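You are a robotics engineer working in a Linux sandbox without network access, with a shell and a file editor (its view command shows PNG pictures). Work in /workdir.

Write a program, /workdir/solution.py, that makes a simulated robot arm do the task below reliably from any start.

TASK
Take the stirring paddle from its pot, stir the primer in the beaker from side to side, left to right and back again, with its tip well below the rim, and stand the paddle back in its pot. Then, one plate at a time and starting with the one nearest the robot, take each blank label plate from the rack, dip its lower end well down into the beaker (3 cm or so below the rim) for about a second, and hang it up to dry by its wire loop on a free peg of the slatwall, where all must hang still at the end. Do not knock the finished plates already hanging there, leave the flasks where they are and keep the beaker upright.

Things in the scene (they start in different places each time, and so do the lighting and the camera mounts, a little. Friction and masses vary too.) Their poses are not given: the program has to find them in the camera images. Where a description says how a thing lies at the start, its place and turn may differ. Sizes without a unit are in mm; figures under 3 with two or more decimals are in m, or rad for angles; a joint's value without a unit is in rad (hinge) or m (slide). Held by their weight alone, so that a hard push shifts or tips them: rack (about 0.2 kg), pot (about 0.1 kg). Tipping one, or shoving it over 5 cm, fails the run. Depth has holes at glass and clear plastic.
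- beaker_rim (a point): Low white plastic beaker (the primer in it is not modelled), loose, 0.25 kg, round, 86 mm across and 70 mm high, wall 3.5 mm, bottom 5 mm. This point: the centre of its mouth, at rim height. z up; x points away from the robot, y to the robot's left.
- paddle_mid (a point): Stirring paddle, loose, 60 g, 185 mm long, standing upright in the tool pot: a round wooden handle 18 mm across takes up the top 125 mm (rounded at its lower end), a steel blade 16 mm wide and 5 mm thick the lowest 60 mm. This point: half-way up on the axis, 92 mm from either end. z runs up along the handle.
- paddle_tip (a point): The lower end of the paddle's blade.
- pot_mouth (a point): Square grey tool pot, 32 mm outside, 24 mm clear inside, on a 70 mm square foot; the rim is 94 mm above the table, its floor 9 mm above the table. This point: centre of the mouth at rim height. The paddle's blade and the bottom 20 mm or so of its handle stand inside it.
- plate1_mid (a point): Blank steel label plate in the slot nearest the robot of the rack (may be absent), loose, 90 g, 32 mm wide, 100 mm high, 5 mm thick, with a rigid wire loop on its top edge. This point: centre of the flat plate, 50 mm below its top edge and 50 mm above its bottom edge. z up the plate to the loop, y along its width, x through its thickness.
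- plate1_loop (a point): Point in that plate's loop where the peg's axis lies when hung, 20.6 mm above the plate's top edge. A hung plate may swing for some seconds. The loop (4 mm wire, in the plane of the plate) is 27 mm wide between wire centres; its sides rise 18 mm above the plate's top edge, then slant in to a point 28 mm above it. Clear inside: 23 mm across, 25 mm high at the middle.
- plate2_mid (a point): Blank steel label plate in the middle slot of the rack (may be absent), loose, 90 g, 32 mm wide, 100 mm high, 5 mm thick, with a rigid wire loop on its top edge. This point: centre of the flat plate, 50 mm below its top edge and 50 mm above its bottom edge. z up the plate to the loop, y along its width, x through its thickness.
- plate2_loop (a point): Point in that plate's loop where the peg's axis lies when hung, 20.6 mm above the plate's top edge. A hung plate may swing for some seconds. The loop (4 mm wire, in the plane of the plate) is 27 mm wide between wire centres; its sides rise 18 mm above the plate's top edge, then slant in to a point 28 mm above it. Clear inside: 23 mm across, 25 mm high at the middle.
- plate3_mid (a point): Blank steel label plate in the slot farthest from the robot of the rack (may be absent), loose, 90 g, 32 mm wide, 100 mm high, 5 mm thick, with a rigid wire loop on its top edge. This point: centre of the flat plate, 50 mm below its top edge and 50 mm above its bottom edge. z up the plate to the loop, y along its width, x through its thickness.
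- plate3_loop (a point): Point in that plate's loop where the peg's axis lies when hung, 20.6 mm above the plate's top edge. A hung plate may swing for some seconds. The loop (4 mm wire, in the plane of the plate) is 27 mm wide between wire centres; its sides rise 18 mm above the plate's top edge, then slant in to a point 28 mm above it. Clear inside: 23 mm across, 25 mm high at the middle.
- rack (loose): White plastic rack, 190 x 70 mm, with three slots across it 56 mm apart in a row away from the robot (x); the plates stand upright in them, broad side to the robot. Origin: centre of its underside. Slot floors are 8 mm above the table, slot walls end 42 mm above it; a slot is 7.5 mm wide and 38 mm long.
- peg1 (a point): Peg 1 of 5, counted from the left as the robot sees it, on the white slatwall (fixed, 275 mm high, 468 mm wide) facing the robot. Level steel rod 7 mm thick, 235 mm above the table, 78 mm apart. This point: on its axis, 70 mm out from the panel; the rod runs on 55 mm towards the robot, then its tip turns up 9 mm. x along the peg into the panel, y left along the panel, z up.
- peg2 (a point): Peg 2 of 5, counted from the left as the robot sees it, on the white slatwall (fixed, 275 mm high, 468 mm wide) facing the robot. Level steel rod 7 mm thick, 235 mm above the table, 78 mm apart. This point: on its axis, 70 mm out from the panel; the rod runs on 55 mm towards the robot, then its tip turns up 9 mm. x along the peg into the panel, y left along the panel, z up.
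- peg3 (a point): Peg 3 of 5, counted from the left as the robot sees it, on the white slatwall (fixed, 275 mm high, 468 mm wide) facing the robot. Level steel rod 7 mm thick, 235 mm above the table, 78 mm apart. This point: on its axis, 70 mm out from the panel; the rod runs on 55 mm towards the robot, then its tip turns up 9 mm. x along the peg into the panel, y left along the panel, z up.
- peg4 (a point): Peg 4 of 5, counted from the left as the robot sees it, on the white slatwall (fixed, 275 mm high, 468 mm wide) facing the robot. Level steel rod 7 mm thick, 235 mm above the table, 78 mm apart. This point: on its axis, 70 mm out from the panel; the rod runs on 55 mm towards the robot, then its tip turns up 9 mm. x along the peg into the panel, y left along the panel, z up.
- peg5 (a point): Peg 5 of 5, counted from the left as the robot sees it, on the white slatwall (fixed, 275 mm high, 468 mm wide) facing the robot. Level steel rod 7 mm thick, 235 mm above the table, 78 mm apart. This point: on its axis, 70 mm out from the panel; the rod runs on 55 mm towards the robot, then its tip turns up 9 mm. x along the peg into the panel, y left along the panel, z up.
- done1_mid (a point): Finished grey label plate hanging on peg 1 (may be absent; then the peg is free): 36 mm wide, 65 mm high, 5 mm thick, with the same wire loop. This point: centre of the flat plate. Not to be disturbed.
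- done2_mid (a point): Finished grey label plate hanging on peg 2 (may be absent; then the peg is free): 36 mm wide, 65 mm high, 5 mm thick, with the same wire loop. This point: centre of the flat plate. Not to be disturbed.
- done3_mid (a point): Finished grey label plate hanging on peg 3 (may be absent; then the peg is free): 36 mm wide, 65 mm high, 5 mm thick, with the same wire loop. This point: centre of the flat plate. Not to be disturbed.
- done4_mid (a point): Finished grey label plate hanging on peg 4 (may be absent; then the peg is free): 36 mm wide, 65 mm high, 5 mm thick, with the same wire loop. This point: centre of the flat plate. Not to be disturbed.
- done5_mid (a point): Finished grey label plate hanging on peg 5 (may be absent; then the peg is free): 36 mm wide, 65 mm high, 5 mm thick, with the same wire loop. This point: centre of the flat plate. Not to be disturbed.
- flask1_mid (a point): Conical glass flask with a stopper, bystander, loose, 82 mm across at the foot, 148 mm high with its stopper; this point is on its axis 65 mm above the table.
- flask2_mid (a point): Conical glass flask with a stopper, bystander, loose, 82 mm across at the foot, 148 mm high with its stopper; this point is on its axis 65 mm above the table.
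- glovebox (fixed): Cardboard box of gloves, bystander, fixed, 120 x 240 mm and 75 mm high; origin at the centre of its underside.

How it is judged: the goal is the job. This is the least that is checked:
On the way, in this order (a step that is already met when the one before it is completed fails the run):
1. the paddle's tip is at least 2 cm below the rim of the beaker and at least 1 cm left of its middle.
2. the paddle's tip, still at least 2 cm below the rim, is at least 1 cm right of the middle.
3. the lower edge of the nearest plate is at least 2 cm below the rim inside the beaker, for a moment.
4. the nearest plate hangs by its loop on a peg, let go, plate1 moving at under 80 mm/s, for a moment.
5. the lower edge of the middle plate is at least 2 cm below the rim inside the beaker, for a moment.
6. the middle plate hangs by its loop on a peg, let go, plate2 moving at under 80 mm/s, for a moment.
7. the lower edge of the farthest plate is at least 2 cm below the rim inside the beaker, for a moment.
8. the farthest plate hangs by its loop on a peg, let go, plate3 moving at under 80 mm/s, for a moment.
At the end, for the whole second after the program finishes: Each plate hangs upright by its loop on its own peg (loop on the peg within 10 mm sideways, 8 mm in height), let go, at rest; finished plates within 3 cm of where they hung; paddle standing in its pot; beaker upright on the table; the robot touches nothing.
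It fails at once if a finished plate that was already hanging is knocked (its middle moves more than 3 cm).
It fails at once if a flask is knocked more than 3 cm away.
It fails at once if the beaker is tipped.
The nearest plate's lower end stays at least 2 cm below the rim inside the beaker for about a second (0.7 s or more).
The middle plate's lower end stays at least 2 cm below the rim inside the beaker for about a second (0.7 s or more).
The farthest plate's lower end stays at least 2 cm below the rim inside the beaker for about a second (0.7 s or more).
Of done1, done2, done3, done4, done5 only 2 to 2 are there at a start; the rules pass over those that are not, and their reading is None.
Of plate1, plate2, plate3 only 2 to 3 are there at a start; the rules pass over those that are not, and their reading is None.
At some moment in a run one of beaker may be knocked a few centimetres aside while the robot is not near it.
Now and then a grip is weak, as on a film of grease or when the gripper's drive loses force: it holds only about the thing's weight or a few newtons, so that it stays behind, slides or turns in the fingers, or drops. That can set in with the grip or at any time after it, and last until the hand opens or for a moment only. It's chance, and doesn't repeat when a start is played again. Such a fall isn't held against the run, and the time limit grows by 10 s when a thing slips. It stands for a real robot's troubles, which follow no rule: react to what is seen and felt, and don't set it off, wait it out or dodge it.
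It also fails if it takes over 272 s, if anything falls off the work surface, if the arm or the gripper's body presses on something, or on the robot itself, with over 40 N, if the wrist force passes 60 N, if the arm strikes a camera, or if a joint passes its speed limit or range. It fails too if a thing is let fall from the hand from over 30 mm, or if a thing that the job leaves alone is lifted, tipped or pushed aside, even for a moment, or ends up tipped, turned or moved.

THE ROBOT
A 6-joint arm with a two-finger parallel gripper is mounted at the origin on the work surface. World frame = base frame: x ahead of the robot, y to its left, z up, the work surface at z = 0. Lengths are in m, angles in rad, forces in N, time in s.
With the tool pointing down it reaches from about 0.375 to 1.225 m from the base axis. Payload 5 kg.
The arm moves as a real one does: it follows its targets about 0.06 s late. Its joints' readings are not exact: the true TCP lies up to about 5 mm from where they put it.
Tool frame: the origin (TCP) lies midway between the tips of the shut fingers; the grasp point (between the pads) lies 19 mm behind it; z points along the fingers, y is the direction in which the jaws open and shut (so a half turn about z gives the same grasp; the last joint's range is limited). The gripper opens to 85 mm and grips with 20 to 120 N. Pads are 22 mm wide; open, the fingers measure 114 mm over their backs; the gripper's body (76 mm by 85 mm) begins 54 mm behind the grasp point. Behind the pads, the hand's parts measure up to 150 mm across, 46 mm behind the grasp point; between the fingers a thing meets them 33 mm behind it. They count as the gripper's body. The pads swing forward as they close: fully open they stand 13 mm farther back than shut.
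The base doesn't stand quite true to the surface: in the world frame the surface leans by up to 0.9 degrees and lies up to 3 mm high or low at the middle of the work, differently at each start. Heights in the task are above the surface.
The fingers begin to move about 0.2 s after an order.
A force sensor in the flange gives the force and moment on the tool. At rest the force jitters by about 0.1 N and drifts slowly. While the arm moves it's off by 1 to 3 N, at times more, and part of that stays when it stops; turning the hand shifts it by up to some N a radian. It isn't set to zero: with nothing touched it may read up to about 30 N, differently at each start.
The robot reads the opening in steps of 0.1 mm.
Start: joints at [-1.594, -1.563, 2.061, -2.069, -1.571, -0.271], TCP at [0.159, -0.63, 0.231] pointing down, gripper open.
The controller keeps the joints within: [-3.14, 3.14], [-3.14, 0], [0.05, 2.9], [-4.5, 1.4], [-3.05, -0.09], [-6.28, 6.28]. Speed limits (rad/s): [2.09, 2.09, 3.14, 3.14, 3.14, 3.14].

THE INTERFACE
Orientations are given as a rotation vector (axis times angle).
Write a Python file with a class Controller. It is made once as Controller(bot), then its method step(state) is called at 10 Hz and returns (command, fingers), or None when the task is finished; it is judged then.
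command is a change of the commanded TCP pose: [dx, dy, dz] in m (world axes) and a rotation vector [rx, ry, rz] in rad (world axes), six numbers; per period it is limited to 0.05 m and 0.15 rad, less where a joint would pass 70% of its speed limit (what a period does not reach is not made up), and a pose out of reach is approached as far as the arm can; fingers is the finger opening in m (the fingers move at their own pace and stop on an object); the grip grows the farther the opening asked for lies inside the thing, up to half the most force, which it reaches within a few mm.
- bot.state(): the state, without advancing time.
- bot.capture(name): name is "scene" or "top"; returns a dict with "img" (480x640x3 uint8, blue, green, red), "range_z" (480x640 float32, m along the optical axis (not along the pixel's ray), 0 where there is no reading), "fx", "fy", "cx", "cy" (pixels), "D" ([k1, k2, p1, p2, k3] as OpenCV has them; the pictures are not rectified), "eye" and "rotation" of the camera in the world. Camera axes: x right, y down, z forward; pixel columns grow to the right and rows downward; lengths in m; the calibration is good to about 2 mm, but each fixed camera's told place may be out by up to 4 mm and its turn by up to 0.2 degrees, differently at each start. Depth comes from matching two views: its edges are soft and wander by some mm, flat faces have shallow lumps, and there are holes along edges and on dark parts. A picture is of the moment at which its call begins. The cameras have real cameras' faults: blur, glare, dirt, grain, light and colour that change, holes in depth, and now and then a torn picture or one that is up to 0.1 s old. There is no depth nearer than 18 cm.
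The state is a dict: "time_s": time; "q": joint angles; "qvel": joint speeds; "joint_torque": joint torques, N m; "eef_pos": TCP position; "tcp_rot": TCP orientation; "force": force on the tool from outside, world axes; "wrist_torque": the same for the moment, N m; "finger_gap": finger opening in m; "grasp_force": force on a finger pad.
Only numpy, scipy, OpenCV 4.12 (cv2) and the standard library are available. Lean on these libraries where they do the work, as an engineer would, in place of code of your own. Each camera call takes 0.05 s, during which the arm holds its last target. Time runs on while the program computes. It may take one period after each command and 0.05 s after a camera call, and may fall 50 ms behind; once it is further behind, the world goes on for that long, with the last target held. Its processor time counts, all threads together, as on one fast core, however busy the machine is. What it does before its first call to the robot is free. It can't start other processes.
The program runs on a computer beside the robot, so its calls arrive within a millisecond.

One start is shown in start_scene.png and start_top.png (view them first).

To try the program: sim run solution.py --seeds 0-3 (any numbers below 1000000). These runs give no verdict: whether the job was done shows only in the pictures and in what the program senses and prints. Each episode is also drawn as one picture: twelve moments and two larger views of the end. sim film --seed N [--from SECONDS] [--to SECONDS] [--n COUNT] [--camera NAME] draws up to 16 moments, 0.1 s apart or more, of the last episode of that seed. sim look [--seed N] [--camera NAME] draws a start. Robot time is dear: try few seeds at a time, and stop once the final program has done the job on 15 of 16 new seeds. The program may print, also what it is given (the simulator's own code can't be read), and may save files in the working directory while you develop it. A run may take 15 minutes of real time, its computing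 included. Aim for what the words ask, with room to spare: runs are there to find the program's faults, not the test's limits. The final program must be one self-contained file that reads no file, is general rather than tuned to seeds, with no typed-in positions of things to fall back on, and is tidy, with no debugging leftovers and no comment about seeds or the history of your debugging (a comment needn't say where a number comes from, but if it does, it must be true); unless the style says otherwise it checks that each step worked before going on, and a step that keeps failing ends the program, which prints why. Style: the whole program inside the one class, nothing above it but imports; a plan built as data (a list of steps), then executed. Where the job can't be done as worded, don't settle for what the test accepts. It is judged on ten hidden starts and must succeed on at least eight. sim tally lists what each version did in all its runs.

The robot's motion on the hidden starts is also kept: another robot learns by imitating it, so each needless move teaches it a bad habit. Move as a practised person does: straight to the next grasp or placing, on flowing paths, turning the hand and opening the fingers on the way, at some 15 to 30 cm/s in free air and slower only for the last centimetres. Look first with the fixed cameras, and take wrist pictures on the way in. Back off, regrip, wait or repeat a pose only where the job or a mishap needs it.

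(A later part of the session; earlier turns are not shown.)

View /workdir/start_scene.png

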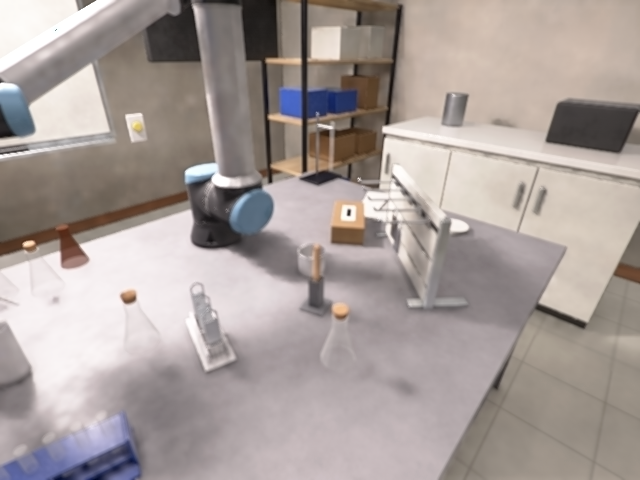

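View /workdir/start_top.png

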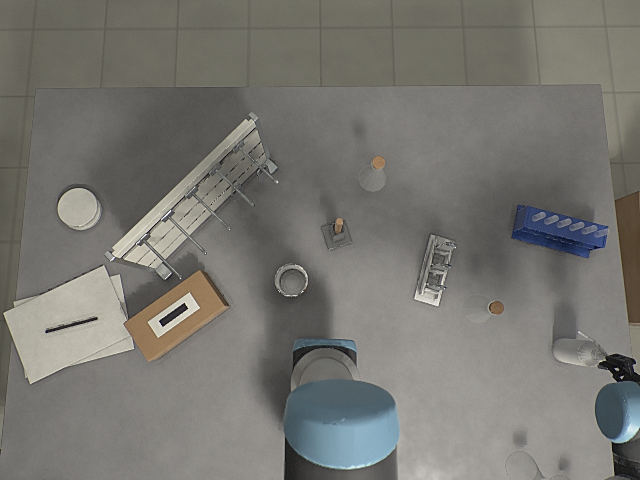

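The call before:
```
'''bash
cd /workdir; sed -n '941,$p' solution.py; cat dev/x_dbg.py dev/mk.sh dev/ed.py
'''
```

```text
            return pose

        planes = []
        for view in views:
            points = self.slab([view], -0.025, 0.025)[::7]
            terms, keep = np.c_[points[:, :2], np.ones(len(points))], np.ones(len(points), bool)
            for _ in range(5):
                plane = np.linalg.lstsq(terms[keep], points[keep, 2], rcond=None)[0]
                error = points[:, 2] - terms @ plane
                keep = np.abs(error) < 2.5 * error[keep].std()
            planes.append(plane)
            self.remount(view, np.linalg.inv(table_frame(plane)) @ view["pose"])
        self.table = table_frame(np.mean(planes, 0))

    def align_scene(self, scene):
        """Shift the scene camera so that it sees the paddle and the beaker where the top camera does."""
        sight = self.pot[:2, 3] - scene["pose"][:2, 3]
        sight /= np.linalg.norm(sight)
        plane = self.frame(*self.pot[:2, 3], 0.15)
        plane[:3, :3] = np.c_[(sight[1], -sight[0], 0), self.UP, (-sight[0], -sight[1], 0)]
        sides = np.vstack([self.outline([(x, -0.035, 0), (x, 0.04, 0)], False) for x in (-0.009, 0.009)])
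        sideways = (plane - self.fit_edges(scene, self.woodiness(scene), sides, plane, (0.014, 0, 0)))[:3, 3]
        along = (self.beaker - self.find_beaker([scene], self.beaker))[:2, 3] @ sight
        self.remount(scene, self.shifted(scene["pose"], sideways + np.r_[np.clip(along, -0.01, 0.01) * sight, 0]))

    def hand_offset(self, top):
        """Where the top camera sees the blue cap of the wrist, less where the joints put it; None if unclear."""
        wrist = self.wrist(self.shifted(self.tcp(), -self.applied)[None])[0]
        ring = self.circle(1, 0, 6).reshape(-1, 3)
        cap = self.apply(wrist, np.vstack([radius * ring + (x, 0, z) + radius * slope * ring[:, :1] * self.UP
                                           for radius, x, z, slope in self.CAP_RINGS]))
        lid = self.apply(wrist, np.vstack([radius * ring for radius in (0.008, 0.016, 0.024)]) + (0, 0, 0.0528))
        u, v, _ = self.project(top, lid)
        heights = ndimage.map_coordinates(self.cloud(top)[..., 2], [v, u], order=0, cval=np.nan) - lid[:, 2]
        if wrist[2, 2] < 0.8 or np.mean(np.abs(heights) < 0.03) < 0.5:
            return None
        hull = cv2.convexHull(np.c_[self.project(top, cap)[:2]].astype(np.float32), returnPoints=False).ravel()
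        edges, blue = self.outline(cap[hull]), top["img"][..., 0] - top["img"][..., 2]
        pose = self.fit_edges(top, blue, edges, self.frame(0, 0, np.nanmedian(heights)), (0.012, 0.012, 0))
        return pose[:3, 3] if np.median(self.contrast(top, self.slopes(blue), edges, pose[None])) > 8 else None

    def calibrate(self, top):
        """With the arm at rest: correct the belief about where the hand is, without moving it."""
        offset = self.hand_offset(top)
        if offset is not None and np.linalg.norm(offset) < 0.014:
            self.pose = self.shifted(self.pose, offset - self.applied)
            self.offset, self.applied = offset, offset.copy()

    def find_wall(self, views):
        """Frame at the foot of the panel's face, below the middle peg, with x into the panel."""
        top = views[0]
        for blob in self.blobs(self.slab(views, 0.255, 0.295), 0.03):
            centre, size, _ = cv2.minAreaRect(blob[:, :2].copy())
            if 0.42 < max(size) < 0.56 and min(size) < 0.07:
                break
        else:
            raise self.Mishap("no slatwall in sight")
        along = cv2.fitLine(blob[:, :2].copy(), cv2.DIST_L2, 0, 1e-4, 1e-4).ravel()[:2]
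        normal = np.array([along[1], -along[0]])
        normal *= np.sign(normal @ centre)
        guess = self.frame(*centre, 0, np.arctan2(normal[1], normal[0]))
        x, y, _ = self.apply(np.linalg.inv(guess), self.slab([top], 0.06, 0.2)).T
        face = (np.abs(x + 0.008) < 0.022) & (np.abs(y) < 0.2)
        dx, dy, x, y = cv2.fitLine(np.c_[x, y][face].astype(np.float32), cv2.DIST_L1, 0, 1e-4, 1e-4).ravel()
        guess = guess @ self.frame(x - y * dx / dy, 0, 0, -np.arctan(dx / dy))
        back_edge = self.outline([(0.021, -0.21, 0.275), (0.021, 0.21, 0.275)], False)
        guess = self.fit_edges(top, self.shade(top), back_edge, guess, (0.003, 0, 0.015))
        rods = [self.outline([(-0.115, y + side, self.PEG_HEIGHT), (-0.02, y + side, self.PEG_HEIGHT)], False)
                for y in self.PEGS for side in (-0.0038, 0.0038)]
        return self.fit_edges(top, self.shade(top), np.vstack(rods), guess, (0, 0.024, 0))

    def find_hanging(self, views, y):
        """How far along the peg at y a plate hangs, or None if the peg is free."""
        face = self.grid([0], np.linspace(-0.013, 0.013, 8), np.linspace(0.157, 0.205, 10))
        depths = np.arange(-0.12, -0.03, 0.005)
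        scores = np.array([self.presence(views, self.apply(self.wall, face + (x, y, 0))) for x in depths])
        return float(np.mean(depths[scores > scores.max() - 0.15])) if scores.max() > 0.3 else None

    def find_rack(self, views):
        for blob in self.blobs(self.slab(views, 0.022, 0.05), 0.004):
            centre = np.mean(blob[:, :2], 0)
            spread, axes = np.linalg.eigh(np.cov(blob[:, :2].T))
            if len(blob) > 300 and 0.033 < spread[1] ** 0.5 < 0.06 and 0.009 < spread[0] ** 0.5 < 0.022:
                axis = axes[:, 1] * np.sign(axes[:, 1] @ centre)
                guess = self.frame(*centre, 0, np.arctan2(axis[1], axis[0]))
                extent = np.percentile(self.apply(np.linalg.inv(guess), blob)[:, :2], [3, 97], axis=0)
                return self.fit_rack(views[0], guess @ self.frame(*extent.mean(0)))
        raise self.Mishap("no rack in sight")

    def fit_rack(self, top, guess):
        return self.fit_edges(top, self.shade(top), self.rectangle(0.095, 0.035, 0.006), guess, (0.012, 0.009, 0.12))

    def find_pot(self, views):
        """The pot's axis is that of the handle that stands in it; its turn is that of its foot."""
        blobs = self.find_wood(views, 0.16, 0.2)
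        if not blobs:
            raise self.Mishap("no paddle in sight")
        top, place = views[0], np.median(blobs[0][:, :2], 0)
        sight = place - top["pose"][:2, 3]
        edges = [self.outline([(0, side, 0.13), (0, side, 0.19)], False, 0.03) for side in (-0.009, 0.009)]
        edges.append(self.circle(0.009, 0.194, 8)[[0, 1, 6, 7]])
        handle = self.fit_edges(top, self.woodiness(top), np.vstack(edges),
                                self.frame(*place, 0, np.arctan2(sight[1], sight[0])), (0.014, 0.014, 0))
        return self.fit_edges(top, self.shade(top), self.pot_edges(), handle, (0, 0, np.pi / 4))

    def pot_edges(self):
        return np.vstack([self.rectangle(0.037, 0.037, 0.003), self.rectangle(0.012, 0.012, self.POT_RIM)])

    def track_holders(self, top):
        """Follow the rack, with the plates in it, and the pot, in case something has pushed them."""
        if self.presence([top], self.apply(self.rack, self.rectangle(0.09, 0.03, 0.008).reshape(-1, 3))) > 0.7:
            rack = self.fit_rack(top, self.rack)
            for plate in self.plates:
                if plate.pose is not None and plate.peg is None:
                    plate.pose = rack @ np.linalg.inv(self.rack) @ plate.pose
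            self.rack = rack
        if self.paddle.pose is None and self.presence(
                [top], self.apply(self.pot, self.rectangle(0.034, 0.034, 0.004).reshape(-1, 3))) > 0.7:
            pot = self.fit_edges(top, self.shade(top), self.pot_edges(), self.pot, (0.012, 0.012, 0.2))
            if np.linalg.norm((pot - self.pot)[:3, 3]) > 0.002:
                self.pot = pot

    def find_beaker(self, views, near=None):
        """The beaker is a ring of points with nothing in or around it. If it is hidden, `near` is kept."""
        points = self.slab(views, 0.025, 0.075)
        if near is not None:
            points = points[np.linalg.norm(points[:, :2] - near[:2, 3], axis=1) < 0.15]
            points = points[self.distances(points, self.solids(["beaker"])).min(1) > 0.008]
        points = points[:, :2]
        radius = np.hypot(*np.mgrid[-32:33, -32:33]) * self.CELL
        ring = np.abs(radius - 0.041) < 0.006
        clear = (radius < 0.028) | ((radius > 0.054) & (radius < 0.064))
        votes = cv2.filter2D(self.raster(points), -1, ring / ring.sum() - 1.5 * clear / clear.sum())
        if votes.max() < 0.09:
            if near is None:
                raise self.Mishap("no beaker in sight")
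            return near
        centre = (np.array(np.unravel_index(np.argmax(votes), votes.shape)) + 0.5) * self.CELL + self.AREA[::2]
        points = points[np.abs(np.linalg.norm(points - centre, axis=1) - 0.041) < 0.01]
        fit = optimize.least_squares(lambda c: np.linalg.norm(points - c, axis=1) - 0.041, centre,
                                     loss="soft_l1", f_scale=0.003)
        return self.frame(*fit.x)

    def fit_rim(self, top, guess):
        """Refine the beaker's place on its rim, unless the arm is in the way."""
        rim = np.vstack([self.circle(radius, self.BEAKER_RIM) for radius in (0.0388, 0.0437)])
        if np.mean(self.behind(top, self.apply(guess, rim)) < -0.05) > 0.3:
            return guess
        return self.fit_edges(top, self.shade(top), rim, guess, (0.008, 0.008, 0))

    def track_beaker(self, views):
        """Look for the beaker again; returns whether it has moved."""
        beaker = self.find_beaker(views, self.beaker)
        if np.linalg.norm((beaker - self.beaker)[:3, 3]) < 0.012:
            return False
        self.beaker = self.fit_rim(views[0], beaker) if views[0]["name"] == "top" else beaker
        return True

    def find_wood(self, views, low, high):
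        points = np.vstack([self.cloud(view)[self.in_area(self.cloud(view), low, high) & (self.woodiness(view) > 0.1)]
                            for view in views])
        return [blob for blob in self.blobs(points) if len(blob) >= 20]

    def is_at(self, views, thing, pose, play=0.0):
        """From -1 to 1: whether the cameras see the thing at this pose, give or take `play`."""
        points = (self.grid([0], np.linspace(-0.012, 0.012, 8), np.linspace(0.04, 0.09, 10)) if thing.kind == "plate"
                  else self.grid([-0.003, 0.003], [-0.003, 0.003], np.linspace(0.1, 0.16, 15)))
        return max(self.presence(views, self.apply(pose, points + (x, y, 0)))
                   for x in {-play, 0, play} for y in {-play, 0, play})

    def new_points(self, views, spot, wooden=False):
        """Groups of points near a spot that were not there at the start and belong to nothing known."""
        found = []
        for view, before in zip(views, self.before):
            points, old = self.cloud(view), self.cloud(before)[..., 2]
            height, rise = (cv2.blur(np.nan_to_num(image), (3, 3)) for image in (points[..., 2], points[..., 2] - old))
            new = (height > 0.003) & ((np.abs(rise) > 0.003) | np.isnan(old))
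            if wooden:
                new = (self.woodiness(view) > 0.1) & ((np.abs(rise) > 0.008) | (self.woodiness(before) < 0.06))
            new &= self.in_area(points, -0.005, 0.21)
            found.append(points[cv2.morphologyEx(new.astype(np.uint8), cv2.MORPH_OPEN, np.ones((3, 3))) > 0])
        points = np.vstack(found)
        off_arm = (np.hypot(points[:, 0], points[:, 1]) > 0.31) | (points[:, 2] < 0.02)
        points = points[off_arm & (np.linalg.norm(points[:, :2] - spot[:2], axis=1) < 0.3)]
        if not wooden:
            off_floor = (np.linalg.norm(points[:, :2] - self.beaker[:2, 3], axis=1) > 0.05) | (points[:, 2] > 0.018)
            points = points[off_floor & (self.distances(points, self.solids()).min(1) > 0.005)]
        return self.blobs(points, 0.006)

    def new_contrast(self, views):
        """A function that rates poses of a model by the edges that have appeared since the start."""
        slopes = [(self.slopes(self.shade(view)), self.slopes(self.shade(view) - self.shade(before)))
                  for view, before in zip(views, self.before)]

        def rate(pieces, poses):
            return np.mean([np.sqrt(np.minimum(*(self.contrast(view, s, pieces, poses) for s in pair)) + 0.005).mean(1)
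                            for view, pair in zip(views, slopes)], 0)
        return rate

    def find_plate(self, views, spot):
        """Pose of a fallen plate: the one that best explains the new points and the new edges."""
        blobs = [blob for blob in self.new_points(views, spot) if len(blob) > 40][:3]
        rate_edges = self.new_contrast(views)
        sides = self.outline([(0, y, z) for y, z in ((-0.016, -0.05), (0.016, -0.05), (0.016, 0.05), (-0.016, 0.05))])
        loop = self.outline([(0, y, z) for y, z in ((0.0155, 0.052), (0.0155, 0.069), (0, 0.0805),
                                                    (-0.0155, 0.069), (-0.0155, 0.052))], False)
        face = self.grid([0], [-0.009, 0, 0.009], np.linspace(-0.043, 0.043, 9))
        corners = self.grid([0], [-0.016, 0.016], [-0.05, 0.068])

        def poses_of(params):
            poses = np.tile(np.eye(4), (params.shape[1], 1, 1))
            poses[:, :3, :3], poses[:, :3, 3] = Rotation.from_euler("ZYZ", params[3:].T).as_matrix(), params[:3].T
            return poses

        def misfit(params, points, weight):
            poses = poses_of(params.reshape(6, -1))
            placed = lambda model: model @ poses[:, :3, :3].swapaxes(1, 2) + poses[:, None, :3, 3]
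            solids = [(None, pose, (0.002, 0.016, 0.05), 0) for pose in poses]
            explained = weight * np.exp(-(self.distances(points, solids) / 0.005) ** 2).mean(0)
            past = np.mean([np.nan_to_num(np.clip(self.behind(view, placed(face)) / 0.015 - 0.3, 0, 1)).mean(1)
                            for view in views], 0)
            sunk = np.maximum(0.002 - placed(corners)[..., 2].min(1), 0)
            return past + 100 * sunk - explained - 3 * rate_edges(np.vstack([sides, loop]), poses)

        fits = []
        for blob in blobs:
            centre = np.median(blob, 0)
            points = np.vstack([b for b in blobs if np.linalg.norm(np.median(b, 0) - centre) < 0.06])
            weight, points = min(len(points) / 400, 1), points[::1 + len(points) // 120]
            around = [(c - 0.045, c + 0.045) for c in centre[:2]]
            level = 0.0775 if abs(centre[2] - 0.078) < 0.01 else 0.0025
            flat = around + [(level, level), (-4, 4), (np.pi / 2, np.pi / 2), (0, 0)]
            leaning = around + [(max(centre[2] - 0.04, 0.004), centre[2] + 0.02), (-4, 4), (0, 2.2), (-1.7, 1.7)]
            for bounds, bonus in ((flat, 0.1), (leaning, 0)) if np.percentile(points[:, 2], 90) > 0.012 else ((flat, 0.1),):
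                fit = optimize.differential_evolution(misfit, bounds, (points, weight), popsize=15, maxiter=70, tol=0.002,
                                                      polish=False, vectorized=True, updating="deferred", rng=0)
                fits.append((fit.fun - bonus, len(fits), poses_of(fit.x[:, None])[0]))
        self.fits = fits
        if not fits or min(fits)[0] > -0.9:
            return None
        pose = min(fits)[2]
        ends = np.array([pose, pose @ self.pitch(np.pi)])
        loops = rate_edges(loop, ends) * (1 + ends[:, 2, 2])
        return ends[np.argmax(loops)] @ self.frame(0, 0, -0.05)

    def find_paddle(self, views, spot):
        """Pose of a fallen paddle: the line of its wooden handle, with the blade at one end."""
        blobs = self.new_points(views, spot, True)
        if self.is_at(views, self.paddle, self.raised(self.pot, self.POT_FLOOR), 0.008) > 0.5:
            blobs = self.find_wood(views, 0.11, 0.2)
            blobs.sort(key=lambda blob: np.linalg.norm(np.median(blob[:, :2], 0) - self.pot[:2, 3]))
        if not blobs or len(blobs[0]) < 40:
            return None
        points = np.vstack([blob for blob in blobs if np.linalg.norm(blob.mean(0) - blobs[0].mean(0)) < 0.07])
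        line = cv2.fitLine(points, cv2.DIST_L1, 0, 1e-4, 1e-4).ravel()
        axis, middle = line[:3], line[3:]
        guess = np.r_[middle, np.arctan2(axis[1], axis[0]), np.arccos(axis[2])]
        wood = [cv2.GaussianBlur(np.clip(self.woodiness(view) / 0.2, 0, 1), (0, 0), 1.2) for view in views]
        stations = np.linspace(-0.058, 0.058, 24)
        signs = np.r_[np.ones(24), -np.ones(4)]
        stations = np.r_[stations, -0.072, -0.068, 0.068, 0.072]

        def pose_of(params):
            return self.frame(*params[:4]) @ self.pitch(params[4])

        def misfit(params):
            yaw, lean = params.reshape(5, -1)[3:]
            axes = np.c_[np.cos(yaw) * np.sin(lean), np.sin(yaw) * np.sin(lean), np.cos(lean)]
            along = params.reshape(5, -1)[:3].T[:, None] + stations[:, None] * axes[:, None]
            cost = 100 * np.maximum(0.009 - along[:, :24, 2].min(1), 0)
            for view, image in zip(views, wood):
                u, v, _ = self.project(view, along)
                gaps = np.nan_to_num(self.behind(view, along[:, :24]) + 0.006)
                cost += 0.3 * np.clip(gaps / 0.02, 0, 1).mean(1) - (ndimage.map_coordinates(image, [v, u], order=1) * signs).mean(1)
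            return cost

        reach = np.array([0.04, 0.04, 0.04, 0.3 / max(np.sin(guess[4]), 0.1), 0.35])
        fit = optimize.differential_evolution(misfit, np.c_[guess - reach, guess + reach], popsize=20, maxiter=120,
                                              tol=0.001, polish=False, vectorized=True, updating="deferred", rng=0)
        self.fits = fit.fun, fit.x
        pose = pose_of(fit.x)
        ends = np.array([pose, pose @ self.pitch(np.pi)]) @ self.frame(0, 0, -0.1225)
        blade = self.outline([(0, 0.007, 0.058), (0, 0.007, 0), (0, -0.007, 0), (0, -0.007, 0.058)], False)
        blades = self.new_contrast(views)(blade, ends) * (1 + ends[:, 2, 2]) * (ends[:, 2, 3] > -0.01)
        return ends[np.argmax(blades)]

    # ------------------------------------------------------------------ pictures

    def look(self, name, frames=1):
        """The mean of some pictures from one camera."""
        shots = [self.bot.capture(name) for _ in range(frames)]
        shot = shots[0]
        count = sum((s["range_z"] > 0).astype(np.float32) for s in shots)
        depth = sum(s["range_z"] for s in shots) / np.maximum(count, 1)
        depth[count < frames / 2] = np.nan
        pose = self.frame(*shot["eye"])
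        pose[:3, :3] = Rotation.from_rotvec(shot["rotation"]).as_matrix()
        if name not in self.rays:
            matrix = np.array([[shot["fx"], 0, shot["cx"]], [0, shot["fy"], shot["cy"]], [0, 0, 1]])
            self.lenses[name] = matrix, np.asarray(shot["D"], float)
            pixels = np.indices(depth.shape, np.float32)[::-1].reshape(2, -1).T
            rays = cv2.undistortPoints(pixels[:, None], *self.lenses[name]).reshape(*depth.shape, 2)
            self.rays[name] = np.dstack([rays, np.ones_like(depth)])
        return {"name": name, "depth": depth, "pose": self.mounts.get(name, pose),
                "img": sum(s["img"].astype(np.float32) for s in shots) / frames}

    def remount(self, view, pose):
        view["pose"] = self.mounts[view["name"]] = pose
        view.pop("cloud", None)

    def cloud(self, view):
        if "cloud" not in view:
            view["cloud"] = cv2.transform(self.rays[view["name"]] * view["depth"][..., None], view["pose"][:3])
        return view["cloud"]

    def project(self, view, points):
        """Pixel columns, rows and depths of points."""
        matrix, (k1, k2, p1, p2, k3) = self.lenses[view["name"]]
        local = (points - view["pose"][:3, 3]) @ view["pose"][:3, :3]
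        x, y = local[..., 0] / local[..., 2], local[..., 1] / local[..., 2]
        r2 = x * x + y * y
        radial = 1 + r2 * (k1 + r2 * (k2 + r2 * k3))
        u = matrix[0, 0] * (x * radial + 2 * p1 * x * y + p2 * (r2 + 2 * x * x)) + matrix[0, 2]
        v = matrix[1, 1] * (y * radial + 2 * p2 * x * y + p1 * (r2 + 2 * y * y)) + matrix[1, 2]
        return u, v, local[..., 2]

    def behind(self, view, points):
        """How far behind each point the camera sees a surface."""
        u, v, z = self.project(view, points)
        return ndimage.map_coordinates(view["depth"], [v, u], order=0, cval=np.nan) - z

    def presence(self, views, points):
        """Near 1 if there is a surface at the points, near -1 if the cameras see past them, 0 if hidden."""
        gaps = np.concatenate([self.behind(view, points) for view in views])
        there, past = np.sum(np.abs(gaps) < 0.015), np.sum(gaps > 0.03)
        return (there - past) / (there + past + 0.1 * len(points))

    def in_area(self, points, low, high):
        x0, x1, y0, y1 = self.AREA
        return cv2.inRange(points, (x0, y0, low), (x1, y1, high)).astype(bool) & np.isfinite(points[..., 2])

    def slab(self, views, low, high):
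        """The points seen between two heights."""
        return np.vstack([self.cloud(view)[self.in_area(self.cloud(view), low, high)] for view in views])

    def cells(self, points):
        return tuple(((points[:, :2] - self.AREA[::2]) / self.CELL).astype(int).T)

    def raster(self, points):
        x0, x1, y0, y1 = self.AREA
        image = np.zeros((round((x1 - x0) / self.CELL) + 1, round((y1 - y0) / self.CELL) + 1), np.float32)
        image[self.cells(points)] = 1
        return image

    def blobs(self, points, join=0.01):
        """Groups of points that lie together as seen from above, the largest first."""
        size = 2 * round(join / self.CELL / 2) + 1
        labels = cv2.connectedComponents(cv2.dilate(self.raster(points), np.ones((size, size))).astype(np.uint8))[1]
        labels = labels[self.cells(points)]
        return sorted((points[labels == k] for k in np.flatnonzero(np.bincount(labels) > 5)), key=len, reverse=True)

    @staticmethod
    def shade(view):
        return np.log(view["img"].mean(2) + 10)

    @staticmethod
    def woodiness(view):
        blue, _, red = cv2.split(view["img"])
        tint = (red - blue) / (red + blue + 20)
        return tint - np.median(tint[::8, ::8])

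    @staticmethod
    def slopes(image):
        image = cv2.GaussianBlur(image, (0, 0), 0.7)
        return [cv2.Sobel(image, cv2.CV_32F, *order, ksize=1) for order in ((1, 0), (0, 1))]

    def contrast(self, view, slopes, pieces, poses):
        """For each pose of a model, the picture's contrast across each piece of its edges."""
        u, v, _ = self.project(view, pieces @ poses[:, None, :3, :3].swapaxes(2, 3) + poses[:, None, None, :3, 3])
        du, dv = u[..., -1:] - u[..., :1], v[..., -1:] - v[..., :1]
        gu, gv = (ndimage.map_coordinates(slope, [v, u], order=1) for slope in slopes)
        return np.abs(((gu * dv - gv * du) / (np.hypot(du, dv) + 1e-6)).mean(-1))

    def fit_edges(self, view, image, pieces, guess, spans):
        """Pose within (dx, dy, dyaw) of the guess at which the model's edges best match the picture's."""
        slopes = self.slopes(image)
        spans, steps = np.array(spans, float), np.array([0.002, 0.002, 0.025])
        for _ in range(4):
            counts = np.ceil(spans / steps - 1e-6).astype(int)
            moves = self.grid(*(np.linspace(-span, span, 2 * count + 1) for span, count in zip(spans, counts)))
            poses = guess @ np.array([self.frame(x, y, 0, yaw) for x, y, yaw in moves])
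            guess = poses[np.argmax(np.sqrt(self.contrast(view, slopes, pieces, poses) + 0.02).mean(1))]
            spans, steps = np.minimum(spans, steps), steps / 2
        return guess

    # ------------------------------------------------------------------ geometry

    @staticmethod
    def frame(x, y, z=0.0, yaw=0.0):
        c, s = np.cos(yaw), np.sin(yaw)
        return np.array([[c, -s, 0, x], [s, c, 0, y], [0, 0, 1, z], [0, 0, 0, 1.0]])

    @staticmethod
    def pitch(angle):
        c, s = np.cos(angle), np.sin(angle)
        return np.array([[c, 0, s, 0], [0, 1, 0, 0], [-s, 0, c, 0], [0, 0, 0, 1.0]])

    def shifted(self, pose, shift):
        return self.frame(*shift) @ pose

    def raised(self, pose, height):
        return self.frame(0, 0, height) @ pose

    @staticmethod
    def angle(a, b):
        return np.arccos(np.clip((np.sum(a[:3, :3] * b[:3, :3]) - 1) / 2, -1, 1))

    @staticmethod
    def jaw_angle(a, b):
        """Angle between the y axes of two poses, either way round."""
        return np.arccos(min(abs(a[:3, 1] @ b[:3, 1]), 1))

    @staticmethod
    def apply(pose, points):
        return np.asarray(points) @ pose[:3, :3].T + pose[:3, 3]

    @staticmethod
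    def grid(xs, ys, zs):
        return np.stack(np.meshgrid(xs, ys, zs, indexing="ij"), -1).reshape(-1, 3).astype(float)

    @staticmethod
    def outline(corners, closed=True, piece=0.02):
        """Straight edges, cut into pieces of six points each."""
        corners = np.array(corners, float)
        pieces = []
        for a, b in zip(corners, np.roll(corners, -1, 0) if closed else corners[1:]):
            count = max(1, round(np.linalg.norm(b - a) / piece))
            pieces.append(np.linspace(a, b, 12 * count + 1)[1::2].reshape(count, 6, 3))
        return np.vstack(pieces)

    def rectangle(self, half_x, half_y, z):
        return self.outline([(half_x, half_y, z), (-half_x, half_y, z), (-half_x, -half_y, z), (half_x, -half_y, z)])

    @staticmethod
    def circle(radius, z, pieces=12):
        angle = np.linspace(0, 2 * np.pi, 6 * pieces, endpoint=False)
        return np.c_[radius * np.cos(angle), radius * np.sin(angle), np.full_like(angle, z)].reshape(pieces, 6, 3)


_L1 = Controller
class Controller(_L1):
    def p(self,*a): print('   [%.1f]'%self.state['time_s'],*[np.round(x,1) if isinstance(x,(np.ndarray,float)) else x for x in a])
    def calibrate(self,top):
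        o=self.offset; super().calibrate(top); o is self.offset and self.p('cal REJECTED')
    def track_beaker(self,views):
        b=self.beaker; d=(self.find_beaker(views,b)-b)[:2,3]*1000; r=super().track_beaker(views)
        if r or np.linalg.norm(d)>6 or not d.any(): self.p('beaker',len(views),d,r)
        return r
    def let_go(self,place):
        th=self.held; d=(np.linalg.inv(place)@self.pose@th.grip)[:3,3]*1000
        self.p('let go',th.name,th.peg and str(th.peg),d,'F',self.felt(np.median(list(self.forces)[:4],0))@place[:3,:3])
        yield from super().let_go(place)
    def is_at(self,views,thing,pose,play=0.):
        r=super().is_at(views,thing,pose,play)
        if self.state['time_s']>2 and r<.3: self.p('is_at',thing.name,'%.2f'%r)
        return r
    def check_grip(self,strict=True):
        w=self.held is not None and self.grip_is_weak()
        if w and not getattr(self,'_w',False): self.p('WEAK',self.held.name,self.state['grasp_force'],self.state['finger_gap']*1000)
        self._w=w; super().check_grip(strict)
    def choose_grasp(self,thing):
        g,gap,t=super().choose_grasp(thing)
        if g[2,2]>-.99 or thing.fallen: self.p('grasp',thing.name,'tilt',np.degrees(np.arccos(-g[2,2])),'in obj',(np.linalg.inv(thing.pose)@g)[:3,3]*1000,'phi',np.degrees(np.arccos(np.clip(-g[:3,2]@thing.pose[:3,2],-1,1))),gap*1000,t)
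        return g,gap,t
    def renew_grip(self,thing):
        g=thing.grip; yield from super().renew_grip(thing); self.p('renewed',(np.linalg.inv(g)@thing.grip)[:3,3]*1000)
    def sight_paddle(self):
        g=self.paddle.grip; self.note('sight',self.pose,g); r=yield from super().sight_paddle(); d=np.linalg.inv(g)@self.paddle.grip; self.p('sighted',d[:3,3]*1000,np.degrees(self.angle(d,np.eye(4)))); return r
    def _found(self,kind,views,spot,pose):
        self._f.write(_pk.dumps(('note','fallen',self._n-16,self.state['time_s'],(kind,spot,[t.pose for t in [self.paddle]+self.plates],dict(self.hanging),[t.peg for t in [self.paddle]+self.plates]))))
        self.p('found',kind,*(() if pose is None else (pose[:3,3]*1000,pose[:3,2]*100))); return pose
    def find_plate(self,views,spot): return self._found('plate',views,spot,super().find_plate(views,spot))
    def find_paddle(self,views,spot): return self._found('paddle',views,spot,super().find_paddle(views,spot))
    def probe(self,*a,**k):
        r=yield from super().probe(*a,**k)
        if self.held is None or self.held.fallen or self.contact[2]>15: self.p('probe',r,self.contact,*([((self.pose@self.held.grip)[2,3]*1000)] if self.held else [self.pose[2,3]*1000]))
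        return r
    def plates_swing(self):
        r=yield from super().plates_swing(); self.p('swing',np.array(self.ratios)); return r
mk () 
{ 
    ( cat dev/x_dbg.py;
    echo "$1";
    cat dev/x_inj.py ) | sed 's/self.held.width+.001/self.held.width+.004/; s/self._drop=3/self._drop=4/' > /tmp/x.py
}
import re
P='/workdir/solution.py'
def rep(a,b,n=1):
    s=open(P).read(); assert s.count(a)>=1,('missing',a); assert n==0 or s.count(a)==n,('count',s.count(a),a); open(P,'w').write(s.replace(a,b))
def meth(name,new):
    s=open(P).read()
    m=re.search(r'(?ms)^(    @staticmethod\n)?    def %s\(.*?(?=^    (def |@|# ---)|\Z)'%name,s); assert m,name
    open(P,'w').write(s[:m.start()]+(new.strip('\n')+'\n\n' if new.strip() else '')+s[m.end():])
```

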